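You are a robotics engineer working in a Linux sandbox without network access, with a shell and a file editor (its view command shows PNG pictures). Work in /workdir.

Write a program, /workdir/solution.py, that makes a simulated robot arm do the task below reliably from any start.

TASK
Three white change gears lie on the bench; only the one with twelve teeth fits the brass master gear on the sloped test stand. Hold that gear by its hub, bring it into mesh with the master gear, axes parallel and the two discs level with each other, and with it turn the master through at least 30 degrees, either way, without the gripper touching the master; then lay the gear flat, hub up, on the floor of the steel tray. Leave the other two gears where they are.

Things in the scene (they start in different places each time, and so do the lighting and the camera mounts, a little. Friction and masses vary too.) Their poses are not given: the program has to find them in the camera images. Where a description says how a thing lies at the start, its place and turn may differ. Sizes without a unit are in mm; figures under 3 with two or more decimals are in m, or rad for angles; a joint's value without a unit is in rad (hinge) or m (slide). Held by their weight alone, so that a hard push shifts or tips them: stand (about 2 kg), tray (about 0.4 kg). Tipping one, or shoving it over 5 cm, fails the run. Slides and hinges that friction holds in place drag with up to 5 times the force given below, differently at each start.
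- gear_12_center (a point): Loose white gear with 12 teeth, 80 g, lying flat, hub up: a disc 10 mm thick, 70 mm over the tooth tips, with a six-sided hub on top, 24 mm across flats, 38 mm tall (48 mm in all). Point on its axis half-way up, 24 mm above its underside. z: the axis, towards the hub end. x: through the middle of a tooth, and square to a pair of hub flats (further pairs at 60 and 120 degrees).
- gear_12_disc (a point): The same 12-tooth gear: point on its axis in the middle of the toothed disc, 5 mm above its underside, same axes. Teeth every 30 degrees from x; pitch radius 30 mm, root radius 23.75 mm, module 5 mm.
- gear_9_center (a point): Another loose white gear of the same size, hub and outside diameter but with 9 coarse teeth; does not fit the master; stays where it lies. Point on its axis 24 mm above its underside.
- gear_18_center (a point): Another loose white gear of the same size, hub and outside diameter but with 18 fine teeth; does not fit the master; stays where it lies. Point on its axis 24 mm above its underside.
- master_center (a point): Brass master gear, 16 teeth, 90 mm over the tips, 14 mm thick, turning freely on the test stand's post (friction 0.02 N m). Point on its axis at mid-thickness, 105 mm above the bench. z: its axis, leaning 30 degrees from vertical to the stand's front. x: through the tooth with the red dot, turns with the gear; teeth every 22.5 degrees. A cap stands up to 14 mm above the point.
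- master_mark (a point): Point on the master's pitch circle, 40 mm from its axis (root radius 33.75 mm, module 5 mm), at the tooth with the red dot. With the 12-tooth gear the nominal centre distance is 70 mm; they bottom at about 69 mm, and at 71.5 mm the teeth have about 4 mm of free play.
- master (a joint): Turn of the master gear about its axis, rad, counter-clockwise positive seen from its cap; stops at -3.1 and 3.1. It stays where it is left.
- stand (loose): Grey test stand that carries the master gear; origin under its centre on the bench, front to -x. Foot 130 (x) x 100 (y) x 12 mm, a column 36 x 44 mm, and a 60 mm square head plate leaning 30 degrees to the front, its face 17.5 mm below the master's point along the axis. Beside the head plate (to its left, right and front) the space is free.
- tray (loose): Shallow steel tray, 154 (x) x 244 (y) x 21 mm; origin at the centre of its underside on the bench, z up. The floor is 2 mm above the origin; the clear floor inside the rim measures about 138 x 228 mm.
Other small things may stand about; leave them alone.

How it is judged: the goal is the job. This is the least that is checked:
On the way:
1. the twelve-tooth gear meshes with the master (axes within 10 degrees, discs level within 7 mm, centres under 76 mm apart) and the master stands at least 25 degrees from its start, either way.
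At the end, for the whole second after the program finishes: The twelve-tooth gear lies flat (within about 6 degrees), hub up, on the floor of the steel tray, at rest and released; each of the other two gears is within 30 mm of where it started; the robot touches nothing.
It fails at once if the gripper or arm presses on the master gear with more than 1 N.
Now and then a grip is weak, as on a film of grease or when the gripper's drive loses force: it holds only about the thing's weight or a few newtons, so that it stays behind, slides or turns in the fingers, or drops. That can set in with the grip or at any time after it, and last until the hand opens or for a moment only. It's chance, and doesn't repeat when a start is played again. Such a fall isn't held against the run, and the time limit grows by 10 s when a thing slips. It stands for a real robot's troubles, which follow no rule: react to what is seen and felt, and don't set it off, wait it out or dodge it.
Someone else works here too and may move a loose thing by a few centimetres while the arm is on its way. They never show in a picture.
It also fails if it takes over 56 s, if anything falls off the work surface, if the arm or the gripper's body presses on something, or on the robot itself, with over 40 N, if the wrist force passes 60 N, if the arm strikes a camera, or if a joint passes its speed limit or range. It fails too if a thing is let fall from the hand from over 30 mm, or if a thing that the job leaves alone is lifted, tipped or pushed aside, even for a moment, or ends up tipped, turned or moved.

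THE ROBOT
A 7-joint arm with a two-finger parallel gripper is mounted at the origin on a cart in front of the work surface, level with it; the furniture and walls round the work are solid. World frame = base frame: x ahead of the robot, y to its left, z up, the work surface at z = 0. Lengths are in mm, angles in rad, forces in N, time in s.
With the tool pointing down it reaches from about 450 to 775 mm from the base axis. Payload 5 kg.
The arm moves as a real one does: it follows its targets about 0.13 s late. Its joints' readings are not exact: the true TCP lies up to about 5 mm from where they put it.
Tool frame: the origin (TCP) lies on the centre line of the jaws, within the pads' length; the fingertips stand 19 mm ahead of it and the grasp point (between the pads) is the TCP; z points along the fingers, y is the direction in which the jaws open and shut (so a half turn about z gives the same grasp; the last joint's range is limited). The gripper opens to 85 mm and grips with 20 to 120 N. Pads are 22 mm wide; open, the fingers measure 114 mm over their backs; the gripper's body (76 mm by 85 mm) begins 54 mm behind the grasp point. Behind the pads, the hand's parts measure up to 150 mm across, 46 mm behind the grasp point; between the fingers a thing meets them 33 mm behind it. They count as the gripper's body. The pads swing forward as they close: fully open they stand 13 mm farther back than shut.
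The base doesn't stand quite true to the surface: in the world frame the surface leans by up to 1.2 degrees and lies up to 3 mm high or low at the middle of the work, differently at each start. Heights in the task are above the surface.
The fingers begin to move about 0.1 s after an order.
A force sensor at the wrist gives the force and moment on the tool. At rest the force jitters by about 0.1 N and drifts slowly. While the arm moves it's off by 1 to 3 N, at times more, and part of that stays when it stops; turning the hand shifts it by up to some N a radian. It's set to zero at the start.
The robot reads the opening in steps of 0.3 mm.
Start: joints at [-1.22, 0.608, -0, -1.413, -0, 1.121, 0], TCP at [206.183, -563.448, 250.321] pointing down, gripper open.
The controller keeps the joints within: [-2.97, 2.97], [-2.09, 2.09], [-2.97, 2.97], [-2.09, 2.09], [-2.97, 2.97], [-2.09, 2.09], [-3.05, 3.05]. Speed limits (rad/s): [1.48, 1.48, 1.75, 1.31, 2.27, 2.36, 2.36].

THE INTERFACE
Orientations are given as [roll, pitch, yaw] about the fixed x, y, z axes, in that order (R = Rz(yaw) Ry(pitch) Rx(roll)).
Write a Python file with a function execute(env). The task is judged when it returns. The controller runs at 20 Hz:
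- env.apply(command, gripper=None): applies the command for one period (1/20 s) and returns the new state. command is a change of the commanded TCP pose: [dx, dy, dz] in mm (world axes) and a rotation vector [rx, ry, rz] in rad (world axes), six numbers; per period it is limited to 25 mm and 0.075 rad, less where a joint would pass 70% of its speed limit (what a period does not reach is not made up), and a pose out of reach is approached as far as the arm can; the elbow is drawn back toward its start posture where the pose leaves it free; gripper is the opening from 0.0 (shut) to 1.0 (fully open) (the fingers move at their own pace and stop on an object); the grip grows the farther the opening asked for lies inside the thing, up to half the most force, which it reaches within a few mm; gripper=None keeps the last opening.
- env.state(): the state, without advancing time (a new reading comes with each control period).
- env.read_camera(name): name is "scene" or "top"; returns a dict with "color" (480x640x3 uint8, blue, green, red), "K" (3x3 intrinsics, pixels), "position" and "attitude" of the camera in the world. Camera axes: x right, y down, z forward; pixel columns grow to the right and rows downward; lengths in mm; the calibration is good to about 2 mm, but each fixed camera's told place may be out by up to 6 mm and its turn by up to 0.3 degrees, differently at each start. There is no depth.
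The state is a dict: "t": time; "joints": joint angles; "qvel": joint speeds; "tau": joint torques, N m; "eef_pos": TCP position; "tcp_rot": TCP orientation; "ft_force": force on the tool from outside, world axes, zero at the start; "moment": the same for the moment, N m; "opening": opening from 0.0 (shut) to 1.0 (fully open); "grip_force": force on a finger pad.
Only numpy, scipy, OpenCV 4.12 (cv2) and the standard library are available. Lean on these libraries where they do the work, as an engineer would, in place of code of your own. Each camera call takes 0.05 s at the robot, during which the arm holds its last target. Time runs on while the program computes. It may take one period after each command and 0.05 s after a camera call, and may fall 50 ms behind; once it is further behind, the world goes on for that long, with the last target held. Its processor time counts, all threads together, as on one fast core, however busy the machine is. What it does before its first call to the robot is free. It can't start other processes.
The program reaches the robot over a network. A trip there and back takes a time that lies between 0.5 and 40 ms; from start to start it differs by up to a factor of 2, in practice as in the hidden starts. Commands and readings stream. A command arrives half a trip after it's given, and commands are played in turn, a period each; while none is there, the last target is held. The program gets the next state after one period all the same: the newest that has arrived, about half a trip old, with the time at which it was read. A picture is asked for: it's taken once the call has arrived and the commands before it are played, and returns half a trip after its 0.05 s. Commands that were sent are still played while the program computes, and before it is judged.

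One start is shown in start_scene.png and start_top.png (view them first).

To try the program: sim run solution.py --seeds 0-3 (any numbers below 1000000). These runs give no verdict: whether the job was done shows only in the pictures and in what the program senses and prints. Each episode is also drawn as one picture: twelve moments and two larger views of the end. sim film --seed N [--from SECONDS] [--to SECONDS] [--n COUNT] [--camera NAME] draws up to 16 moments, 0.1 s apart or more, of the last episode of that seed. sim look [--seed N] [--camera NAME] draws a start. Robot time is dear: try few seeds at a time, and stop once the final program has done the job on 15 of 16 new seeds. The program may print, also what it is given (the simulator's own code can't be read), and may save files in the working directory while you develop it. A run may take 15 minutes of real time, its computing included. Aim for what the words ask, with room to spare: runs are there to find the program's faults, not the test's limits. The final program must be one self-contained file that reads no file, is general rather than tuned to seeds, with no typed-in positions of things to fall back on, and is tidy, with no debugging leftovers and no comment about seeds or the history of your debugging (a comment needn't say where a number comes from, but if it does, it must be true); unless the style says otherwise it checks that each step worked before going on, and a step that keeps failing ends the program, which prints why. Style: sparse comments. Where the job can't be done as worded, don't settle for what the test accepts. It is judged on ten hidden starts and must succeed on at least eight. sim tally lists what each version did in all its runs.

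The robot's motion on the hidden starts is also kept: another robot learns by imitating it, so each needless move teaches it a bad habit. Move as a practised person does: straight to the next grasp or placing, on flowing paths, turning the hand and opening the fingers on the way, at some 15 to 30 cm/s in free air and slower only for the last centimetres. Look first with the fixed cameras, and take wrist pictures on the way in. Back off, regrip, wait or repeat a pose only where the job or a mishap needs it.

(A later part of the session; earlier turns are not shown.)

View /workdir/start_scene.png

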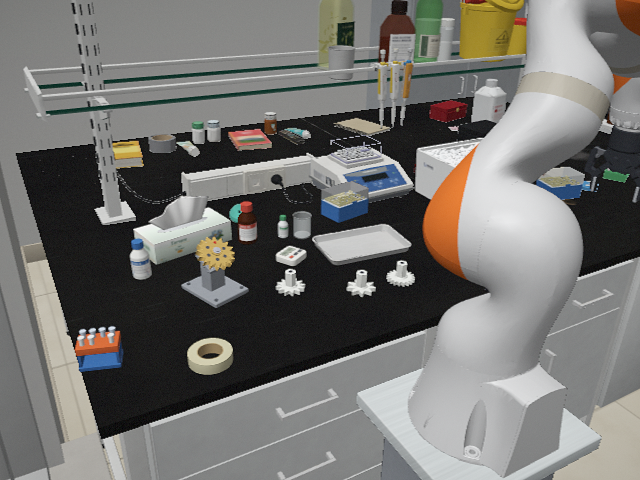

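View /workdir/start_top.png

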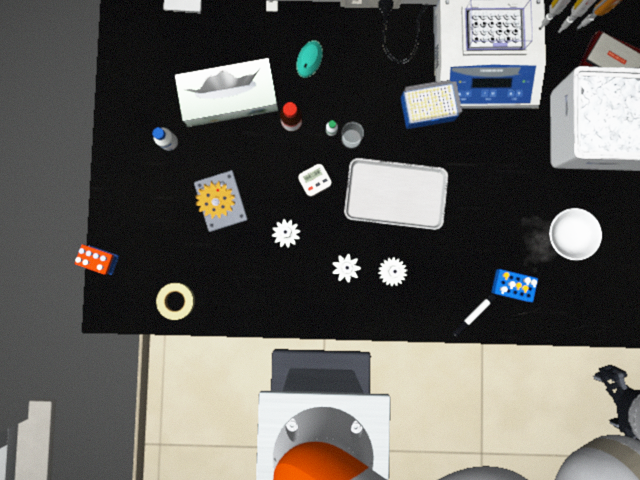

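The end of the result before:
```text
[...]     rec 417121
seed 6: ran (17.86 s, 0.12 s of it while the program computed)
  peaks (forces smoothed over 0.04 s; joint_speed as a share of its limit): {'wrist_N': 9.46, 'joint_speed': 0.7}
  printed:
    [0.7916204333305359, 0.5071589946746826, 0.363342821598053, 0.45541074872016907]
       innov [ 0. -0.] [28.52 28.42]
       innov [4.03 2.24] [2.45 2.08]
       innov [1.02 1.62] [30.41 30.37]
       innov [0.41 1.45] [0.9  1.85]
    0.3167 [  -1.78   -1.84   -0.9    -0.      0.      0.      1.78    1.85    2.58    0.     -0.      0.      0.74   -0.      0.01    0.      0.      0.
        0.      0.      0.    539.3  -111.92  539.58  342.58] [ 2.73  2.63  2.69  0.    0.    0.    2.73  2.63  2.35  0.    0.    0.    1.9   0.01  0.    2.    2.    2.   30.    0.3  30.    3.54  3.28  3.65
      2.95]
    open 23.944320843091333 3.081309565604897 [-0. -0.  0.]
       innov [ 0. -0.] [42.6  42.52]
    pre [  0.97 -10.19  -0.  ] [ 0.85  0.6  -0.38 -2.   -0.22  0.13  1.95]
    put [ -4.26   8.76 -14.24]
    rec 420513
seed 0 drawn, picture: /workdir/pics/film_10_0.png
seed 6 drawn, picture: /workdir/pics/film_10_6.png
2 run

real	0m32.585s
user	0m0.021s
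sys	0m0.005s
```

View /workdir/pics/film_10_0.png

```bash
cd /workdir; cat > show.py <<'E'
import pickle,sys,cv2,numpy as np
log,pics=pickle.load(open(f'data/r{sys.argv[1]}.pkl','rb'))
T=[]
for n,f,st in pics[int(sys.argv[3]) if len(sys.argv)>3 else 3:]:
    im=f['color'][130:330,130:490] if n=='top' else f['color'][150:350,130:490]
    im=cv2.resize(im,(480,267),interpolation=cv2.INTER_CUBIC); cv2.putText(im,'%.2f'%st['t'],(5,20),0,.6,(0,255,0),2); T.append(im)
T=T[:28]
while len(T)%4:T.append(T[0]*0)
cv2.imwrite(sys.argv[2],np.vstack([np.hstack(T[i:i+4]) for i in range(0,len(T),4)]))
E
cat > lg.py <<'E'
import pickle,sys,numpy as np
np.set_printoptions(precision=2,suppress=True,linewidth=200,floatmode='fixed')
log,pics=pickle.load(open(f'data/r{sys.argv[1]}.pkl','rb'))
for c,g,s in log[::int(sys.argv[4])]:
    if float(sys.argv[2])<=s['t']<=float(sys.argv[3]): print('%.2f'%s['t'],s['eef_pos'].round(1),s['ft_force'],'o%.1f g%.0f'%(s['opening']*85,s['grip_force']),s['joints'] if len(sys.argv)>5 else '')
E
python3 show.py 417121 z.png; python3 show.py 420513 z2.png; python3 lg.py 417121 4 17 2; python3 lg.py 420513 3.5 17 4 j
```

View /workdir/z.png

View /workdir/z2.png

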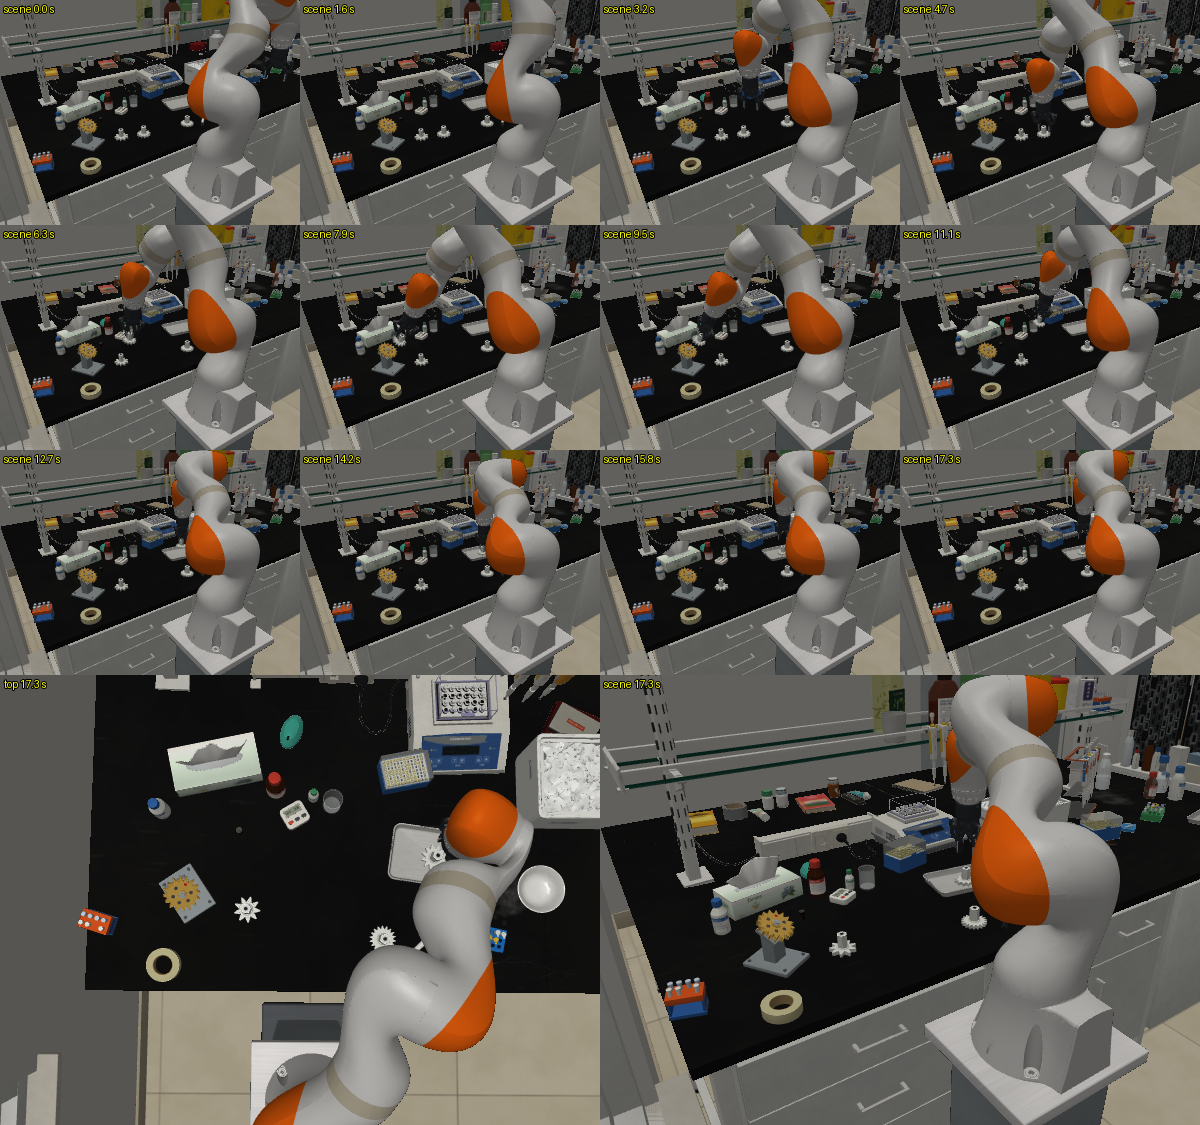

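```text
4.09 [458.50  62.50  67.90] [-0.42  0.05 -0.35] o57.9 g0 
4.19 [458.40  62.50  58.10] [-0.34 -0.35 -0.67] o57.9 g0 
4.29 [458.40  62.50  50.60] [-0.66  0.24 -0.66] o57.9 g0 
4.39 [458.30  62.50  45.50] [-0.98  0.29 -0.89] o57.9 g0 
4.49 [458.30  62.50  42.90] [-0.43  0.28 -0.56] o57.9 g0 
4.59 [458.40  62.50  42.20] [-0.38  0.07 -0.12] o57.9 g0 
4.69 [458.40  62.40  42.00] [-0.74 -0.00 -0.03] o47.3 g0 
4.79 [458.40  62.50  42.00] [-0.70 -0.03 -0.01] o32.5 g0 
4.89 [458.50  62.50  42.20] [-3.28 -0.40 14.40] o23.1 g58 
4.99 [458.50  62.50  42.20] [-3.59 -0.71 14.46] o23.1 g58 
5.09 [458.50  62.50  42.20] [-3.64 -0.43 14.21] o23.1 g58 
5.19 [458.50  62.50  42.20] [-3.65 -0.62 14.21] o23.1 g58 
5.29 [458.50  62.50  42.20] [-3.78 -0.56 14.33] o23.1 g58 
5.53 [458.50  62.50  42.40] [-0.30  0.08 -1.17] o23.1 g59 
5.62 [458.30  62.50  45.20] [-0.90  0.33 -2.45] o23.1 g59 
5.72 [458.50  62.70  53.10] [ 0.09 -0.65 -1.59] o23.1 g59 
5.83 [459.70  63.90  66.70] [-0.69 -0.94 -2.06] o23.1 g59 
5.92 [463.00  67.40  85.50] [-0.17 -0.57 -0.88] o23.1 g59 
6.03 [470.40  75.30 107.40] [-0.88 -0.15  0.40] o23.1 g59 
6.12 [481.70  87.70 126.50] [-0.85  0.28  0.65] o23.1 g59 
6.22 [494.10 101.60 139.10] [-1.78 -1.02  0.34] o23.1 g59 
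6.33 [506.50 115.40 146.40] [-1.74 -0.44  0.80] o23.1 g59 
6.42 [518.90 129.20 150.40] [-1.94  0.04 -1.21] o23.1 g59 
6.53 [531.30 143.40 152.70] [-1.77 -1.45 -1.18] o23.1 g59 
6.62 [543.80 158.80 154.10] [-1.44 -0.26 -0.67] o23.1 g59 
6.72 [554.90 174.20 154.90] [-0.26 -0.37 -0.51] o23.1 g59 
6.83 [563.80 188.70 154.80] [ 0.17 -0.34 -0.98] o23.1 g59 
6.92 [570.10 201.90 153.70] [-1.41  0.38 -0.36] o23.1 g59 
7.03 [573.70 213.50 151.70] [-0.59 -0.46 -1.28] o23.1 g59 
7.12 [575.10 222.90 149.30] [-1.13  0.62 -0.23] o23.1 g59 
7.22 [575.00 229.90 146.80] [-0.79  0.47 -1.27] o23.1 g59 
7.33 [574.30 234.40 144.90] [-0.74  0.21 -1.42] o23.1 g59 
7.42 [573.70 236.60 143.80] [-1.31  0.24 -1.53] o23.1 g59 
7.53 [573.60 237.20 143.50] [-0.65 -0.06 -1.29] o23.1 g59 
7.62 [573.50 237.30 143.40] [-0.68 -0.01 -1.45] o23.1 g59 
7.86 [573.60 237.30 143.40] [-0.35 -0.05 -0.64] o23.1 g59 
7.96 [573.50 237.30 143.40] [-1.40 -0.14 -1.02] o23.1 g59 
8.06 [573.50 237.40 143.40] [-0.69  0.22 -1.27] o23.1 g59 
8.16 [573.50 237.40 143.40] [-1.14 -0.23 -1.01] o23.1 g59 
8.26 [573.50 237.40 143.40] [-0.20 -0.19 -0.92] o23.1 g59 
8.36 [573.50 237.40 143.40] [-0.80 -0.97 -0.79] o23.1 g59 
8.46 [573.50 237.40 143.40] [-0.62  0.12 -0.58] o23.1 g59 
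8.56 [573.50 237.40 143.40] [-0.47  0.25 -0.58] o23.1 g59 
8.66 [573.50 237.40 143.40] [-0.68 -0.19 -1.04] o23.1 g59 
8.89 [573.50 237.30 143.40] [-0.75 -0.01 -0.86] o23.1 g59 
8.99 [573.50 237.30 143.40] [-0.68 -0.42  0.04] o23.1 g59 
9.09 [573.50 237.30 143.40] [-0.89 -0.26 -0.34] o23.1 g59 
9.19 [573.50 237.30 143.40] [-0.16 -0.97 -0.43] o23.1 g59 
9.29 [573.50 237.30 143.40] [ 0.46 -0.22 -1.09] o23.1 g59 
9.39 [573.50 237.40 143.40] [-0.82 -0.03 -0.41] o23.1 g59 
9.49 [573.50 237.40 143.40] [-0.15 -0.02 -0.63] o23.1 g59 
9.59 [573.50 237.40 143.40] [ 0.12 -0.13 -0.25] o23.1 g59 
9.69 [573.50 237.30 143.40] [ 0.02 -0.32 -0.49] o23.1 g59 
9.93 [573.60 237.20 143.40] [-0.11 -0.10 -0.64] o23.1 g59 
10.03 [574.80 235.20 144.60] [-0.78  1.57 -1.87] o23.1 g59 
10.12 [578.00 228.80 147.10] [ 0.24  2.00 -1.16] o23.1 g59 
10.22 [582.30 216.70 150.40] [-1.01  1.90 -0.42] o23.1 g59 
10.32 [587.30 198.50 153.60] [ 0.41  1.42 -0.46] o23.1 g59 
10.43 [592.30 174.70 156.40] [ 0.27  0.81 -0.32] o23.1 g59 
10.53 [596.90 148.10 158.50] [-0.21 -0.45  0.09] o23.1 g59 
10.62 [601.00 120.90 160.10] [ 0.80 -0.77 -0.33] o23.1 g59 
10.72 [604.60  93.50 161.20] [ 0.64 -0.34 -0.43] o23.1 g59 
10.82 [607.80  66.10 162.00] [-0.38 -1.26 -0.92] o23.1 g59 
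10.93 [610.80  38.60 162.40] [ 0.12 -1.16 -1.11] o23.1 g59 
11.03 [613.50  11.10 162.70] [ 0.36 -0.81 -0.07] o23.1 g59 
11.12 [616.10 -16.50 162.70] [-0.55 -0.30 -0.38] o23.1 g59 
11.22 [618.50 -44.10 162.70] [ 0.19  0.63 -0.57] o23.1 g59 
11.32 [620.80 -71.80 162.40] [-1.47 -0.51 -0.88] o23.1 g59 
11.43 [623.10 -99.40 161.60] [ 0.30 -1.26 -2.59] o23.1 g59 
11.53 [ 625.30 -127.00  160.00] [-0.24  0.05 -1.53] o23.1 g59 
11.76 [ 628.00 -165.20  156.40] [-0.82  3.30  0.11] o23.1 g59 
11.86 [ 629.80 -184.10  153.70] [-0.93  0.74 -0.10] o23.1 g59 
11.96 [ 632.00 -209.40  148.80] [ 1.26 -0.02 -1.23] o23.1 g59 
12.19 [ 634.90 -252.90  136.10] [-0.48 -0.89 -1.73] o23.1 g59 
12.29 [ 636.20 -262.30  132.20] [ 0.18  2.34 -0.41] o23.1 g59 
12.39 [ 637.50 -278.90  123.50] [-0.63  0.45 -1.38] o23.1 g59 
12.49 [ 638.70 -294.60  112.50] [-0.15  0.52 -0.77] o23.1 g59 
12.72 [ 639.80 -314.20   91.10] [-0.33 -0.08 -1.40] o23.1 g59 
12.82 [ 640.50 -317.30   86.00] [0.30 0.15 0.20] o23.1 g59 
12.93 [ 640.70 -321.20   76.40] [ 0.36 -0.78 -1.37] o23.1 g59 
13.03 [ 640.80 -323.70   66.90] [ 0.13 -0.98 -1.35] o23.1 g59 
13.12 [ 640.90 -324.90   59.40] [-0.24 -0.21 -0.94] o23.1 g59 
13.22 [ 640.90 -325.40   54.10] [-0.07 -0.41 -1.51] o23.1 g59 
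13.32 [ 641.00 -325.40   51.00] [-0.28 -0.40 -1.19] o23.1 g59 
13.43 [ 641.00 -325.50   49.20] [-0.34  0.51 -0.81] o23.1 g59 
13.53 [ 641.00 -325.50   47.70] [-0.36  0.48 -0.81] o23.1 g59 
13.62 [ 641.00 -325.50   46.10] [-0.05 -0.27 -1.31] o23.1 g59 
13.72 [ 641.00 -325.50   44.60] [-0.09  0.01 -1.22] o23.1 g59 
13.82 [ 641.00 -325.50   43.10] [-0.10  0.06 -1.06] o23.1 g59 
13.93 [ 641.00 -325.50   41.60] [-0.27 -0.09 -0.69] o23.1 g59 
14.03 [ 641.20 -325.70   40.90] [-6.42  2.88 29.91] o23.1 g63 
14.12 [ 641.50 -325.80   40.80] [-9.08  4.41 41.40] o23.1 g64 
14.22 [ 641.60 -325.90   40.70] [-9.40  4.72 43.20] o23.1 g65 
14.32 [ 641.70 -325.90   40.70] [-9.41  4.63 43.44] o23.1 g65 
14.43 [ 641.70 -325.90   40.70] [-9.59  4.59 43.51] o23.1 g65 
14.53 [ 641.60 -325.90   40.30] [-0.22  0.26 -0.78] o26.6 g0 
14.62 [ 641.00 -325.60   39.00] [-0.18 -0.22 -0.53] o41.1 g0 
14.72 [ 641.00 -325.60   38.90] [-0.11 -0.06 -0.33] o54.4 g0 
14.82 [ 641.00 -325.60   38.90] [-0.03  0.04 -0.35] o55.0 g0 
14.93 [ 641.00 -325.60   38.90] [ 0.07 -0.06 -0.49] o55.0 g0 
15.03 [ 641.00 -325.60   38.90] [-0.10 -0.13 -0.42] o55.0 g0 
15.12 [ 641.00 -325.50   39.80] [-0.51  0.16 -0.91] o55.0 g0 
15.22 [ 640.90 -325.50   44.30] [ 0.15  0.31 -1.18] o55.0 g0 
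15.32 [ 640.90 -325.50   54.00] [-0.72  0.43 -1.58] o55.0 g0 
15.43 [ 641.00 -325.60   67.00] [1.03 0.08 0.16] o55.0 g0 
15.53 [ 641.10 -325.60   79.40] [-0.06 -0.27 -0.29] o55.0 g0 
15.62 [ 641.10 -325.60   89.80] [1.17 0.35 0.13] o55.0 g0 
15.72 [ 641.10 -325.60   98.00] [0.78 0.14 0.36] o55.0 g0 
15.82 [ 641.10 -325.60  103.80] [-0.20  0.06  0.10] o55.0 g0 
3.52 [ 539.30 -111.90   89.40] [ 0.65 -0.55  1.19] o57.9 g0 [-0.23  0.75  0.03 -1.67 -0.03  0.73  1.36]
3.73 [ 539.40 -111.90   68.20] [ 0.32 -0.16 -0.02] o57.9 g0 [-0.23  0.78  0.03 -1.67 -0.03  0.69  1.36]
3.92 [ 539.30 -111.90   50.80] [ 0.29  0.27 -1.00] o57.9 g0 [-0.22  0.82  0.03 -1.67 -0.03  0.66  1.36]
4.12 [ 539.20 -111.90   43.10] [-0.11 -0.23 -0.67] o57.9 g0 [-0.22  0.83  0.02 -1.67 -0.03  0.65  1.36]
4.33 [ 539.30 -111.90   42.20] [ 0.01 -0.26  0.07] o47.3 g0 [-0.22  0.83  0.02 -1.67 -0.03  0.64  1.36]
4.53 [ 539.40 -111.90   42.40] [-1.51 -0.34  7.87] o22.8 g58 [-0.22  0.83  0.02 -1.66 -0.03  0.64  1.35]
4.72 [ 539.40 -111.90   42.30] [-0.57 -0.26  6.06] o22.8 g59 [-0.22  0.83  0.02 -1.66 -0.02  0.64  1.35]
4.92 [ 539.30 -111.90   42.20] [-0.20 -0.35  0.25] o23.9 g3 [-0.22  0.83  0.02 -1.67 -0.02  0.64  1.35]
5.27 [ 539.20 -111.80   45.40] [-0.14 -0.36 -1.69] o23.9 g3 [-0.22  0.83  0.02 -1.67 -0.02  0.65  1.35]
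5.47 [ 538.80 -108.50   67.00] [ 0.88 -1.08 -0.85] o23.6 g3 [-0.21  0.78  0.02 -1.67 -0.02  0.69  1.36]
5.67 [536.60 -85.90 104.30] [ 0.37 -1.47  2.02] o0.0 g0 [-0.17  0.71  0.02 -1.70 -0.02  0.74  1.39]
5.87 [531.50 -39.40 131.00] [0.44 0.28 0.75] o0.0 g0 [-0.09  0.62  0.02 -1.77 -0.03  0.70  1.45]
6.07 [525.30  14.30 141.80] [-0.50 -0.11  1.43] o0.0 g0 [ 0.02  0.55  0.03 -1.87 -0.06  0.57  1.51]
6.27 [519.00  69.10 144.10] [-0.45  0.33  1.59] o0.0 g0 [ 0.17  0.50 -0.01 -1.98 -0.13  0.39  1.61]
6.47 [514.10 117.10 143.90] [-0.71 -0.00 -0.33] o0.0 g0 [ 0.37  0.49 -0.11 -2.05 -0.21  0.24  1.73]
6.67 [511.30 157.60 142.60] [-0.49 -0.17  0.21] o0.0 g0 [ 0.58  0.51 -0.24 -2.07 -0.25  0.15  1.83]
6.87 [510.40 192.20 140.30] [-0.04  0.04  0.23] o0.0 g0 [ 0.73  0.54 -0.34 -2.06 -0.25  0.11  1.89]
7.07 [511.60 216.90 137.10] [-0.43  0.86  0.46] o0.0 g0 [ 0.81  0.57 -0.37 -2.03 -0.23  0.12  1.93]
7.27 [513.80 231.40 133.80] [-0.12  0.89  0.29] o0.0 g0 [ 0.85  0.59 -0.38 -2.01 -0.22  0.13  1.94]
7.47 [515.00 236.30 132.20] [ 0.03 -0.15  0.30] o0.0 g0 [ 0.85  0.60 -0.38 -2.00 -0.22  0.13  1.95]
7.81 [515.20 236.70 132.10] [ 0.05 -0.09  0.39] o0.0 g0 [ 0.85  0.60 -0.38 -2.00 -0.22  0.13  1.95]
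8.01 [515.20 236.70 132.10] [-0.02 -0.49  0.02] o0.0 g0 [ 0.86  0.60 -0.39 -2.00 -0.17  0.13  2.01]
8.21 [515.20 236.70 132.10] [ 0.00 -0.17  0.55] o0.0 g0 [ 0.87  0.61 -0.41 -2.00 -0.09  0.13  2.10]
8.41 [515.20 236.70 132.10] [0.01 0.13 0.23] o0.0 g0 [ 0.88  0.61 -0.42 -2.00 -0.01  0.12  2.19]
8.61 [515.20 236.70 132.10] [-0.03 -0.06  0.51] o0.0 g0 [ 0.88  0.61 -0.42 -2.00  0.02  0.12  2.24]
8.95 [515.20 236.70 132.10] [-0.27  0.65  0.51] o0.0 g0 [ 0.88  0.61 -0.42 -2.00  0.03  0.12  2.26]
9.15 [515.20 236.70 132.10] [-0.40 -0.20  0.89] o0.0 g0 [ 0.89  0.61 -0.43 -2.00  0.10  0.12  2.35]
9.35 [515.20 236.70 132.10] [ 0.74 -0.35 -0.07] o0.0 g0 [ 0.89  0.61 -0.44 -2.01  0.17  0.11  2.46]
9.55 [515.20 236.70 132.10] [ 0.29 -0.31  0.81] o0.0 g0 [ 0.90  0.61 -0.45 -2.01  0.22  0.11  2.55]
9.89 [515.20 236.70 132.10] [ 0.21 -0.43  0.35] o0.0 g0 [ 0.90  0.61 -0.45 -2.01  0.21  0.11  2.57]
10.09 [515.20 230.90 134.00] [-0.50  1.12  0.90] o0.0 g0 [ 0.88  0.60 -0.44 -2.02  0.21  0.11  2.57]
10.29 [519.00 204.70 139.60] [-0.28  0.32  0.45] o0.0 g0 [ 0.79  0.57 -0.39 -2.04  0.17  0.09  2.53]
10.49 [529.20 161.20 144.80] [-0.56  0.25  0.08] o0.0 g0 [ 0.60  0.53 -0.30 -2.06  0.14  0.09  2.45]
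10.69 [541.30 118.30 148.10] [-0.45 -1.37  0.13] o0.0 g0 [ 0.40  0.51 -0.18 -2.03  0.11  0.15  2.36]
10.89 [556.50  69.80 150.70] [-0.17 -0.78  1.28] o0.0 g0 [ 0.20  0.52 -0.08 -1.95  0.11  0.29  2.24]
11.09 [573.80  16.90 153.00] [-0.74  0.07  1.09] o0.0 g0 [ 0.04  0.56 -0.04 -1.83  0.10  0.47  2.13]
11.29 [591.40 -36.20 154.40] [-0.69 -0.92  1.06] o0.0 g0 [-0.06  0.63 -0.03 -1.67  0.09  0.67  2.05]
11.63 [610.10 -94.10 152.50] [-0.62  1.55  0.80] o0.0 g0 [-0.14  0.73 -0.04 -1.49  0.08  0.86  1.98]
11.83 [ 626.30 -141.80  145.40] [ 2.03 -1.40  0.51] o0.0 g0 [-0.20  0.81 -0.04 -1.35  0.06  0.96  1.93]
12.17 [ 641.70 -189.00  129.90] [0.42 0.20 1.45] o0.0 g0 [-0.27  0.90 -0.04 -1.22  0.06  1.02  1.87]
12.37 [ 651.50 -219.20  108.40] [ 1.39 -1.90  0.85] o0.0 g0 [-0.31  0.97 -0.04 -1.15  0.05  1.03  1.84]
12.71 [ 657.40 -237.10   81.40] [-0.52 -0.22  1.25] o0.0 g0 [-0.33  1.03 -0.03 -1.10  0.05  1.01  1.82]
12.91 [ 658.50 -241.30   63.70] [ 0.17 -0.88 -0.26] o0.0 g0 [-0.34  1.07 -0.03 -1.08  0.05  0.99  1.81]
13.11 [ 658.80 -242.10   53.10] [ 0.14 -0.77 -0.16] o0.0 g0 [-0.34  1.08 -0.03 -1.08  0.05  0.98  1.81]
13.31 [ 658.90 -242.20   49.10] [ 0.29 -1.12 -0.05] o0.0 g0 [-0.35  1.09 -0.02 -1.08  0.04  0.98  1.82]
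13.51 [ 658.90 -242.20   46.10] [ 0.31 -0.30 -0.24] o0.0 g0 [-0.35  1.09 -0.02 -1.08  0.04  0.97  1.82]
13.71 [ 658.90 -242.20   43.10] [ 0.07 -0.77 -0.03] o0.0 g0 [-0.35  1.10 -0.02 -1.08  0.04  0.97  1.82]
13.91 [ 658.90 -242.20   40.10] [ 0.20 -0.92  0.12] o0.0 g0 [-0.35  1.10 -0.02 -1.08  0.04  0.96  1.82]
14.11 [ 658.90 -242.20   37.10] [-0.18 -0.32  0.20] o0.0 g0 [-0.35  1.11 -0.02 -1.08  0.03  0.96  1.82]
14.31 [ 658.90 -242.20   34.10] [0.01 0.07 0.35] o0.0 g0 [-0.35  1.11 -0.01 -1.08  0.03  0.96  1.82]
14.51 [ 658.90 -242.20   31.10] [-0.04 -0.32  0.32] o0.0 g0 [-0.35  1.12 -0.01 -1.07  0.03  0.95  1.82]
14.71 [ 658.90 -242.20   29.20] [ 0.30 -0.65  0.42] o0.0 g0 [-0.35  1.12 -0.01 -1.07  0.03  0.95  1.82]
14.91 [ 658.90 -242.20   29.10] [ 0.10 -0.51  0.46] o0.0 g0 [-0.35  1.12 -0.01 -1.07  0.03  0.95  1.82]
15.11 [ 658.90 -242.20   29.10] [-0.01 -0.38  0.53] o10.6 g0 [-0.35  1.12 -0.01 -1.07  0.03  0.95  1.82]
15.31 [ 658.90 -242.20   29.10] [ 0.19 -0.75  0.74] o40.5 g0 [-0.36  1.12 -0.01 -1.07  0.02  0.95  1.82]
15.51 [ 658.90 -242.20   29.10] [ 0.28 -0.60  0.44] o55.0 g0 [-0.36  1.12 -0.01 -1.07  0.02  0.95  1.83]
15.71 [ 658.80 -242.20   31.60] [ 0.37 -0.01 -0.87] o55.0 g0 [-0.36  1.12 -0.00 -1.08  0.02  0.95  1.83]
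15.91 [ 658.80 -242.20   50.50] [ 0.40 -0.50 -0.73] o55.0 g0 [-0.36  1.09 -0.00 -1.08  0.02  0.98  1.83]
16.11 [ 659.00 -242.20   75.10] [ 0.05 -0.41  1.45] o55.0 g0 [-0.36  1.05 -0.00 -1.08  0.02  1.01  1.83]
16.31 [ 659.00 -242.20   91.30] [-0.14 -0.89  0.03] o55.0 g0 [-0.36  1.03 -0.00 -1.08  0.02  1.03  1.83]
```

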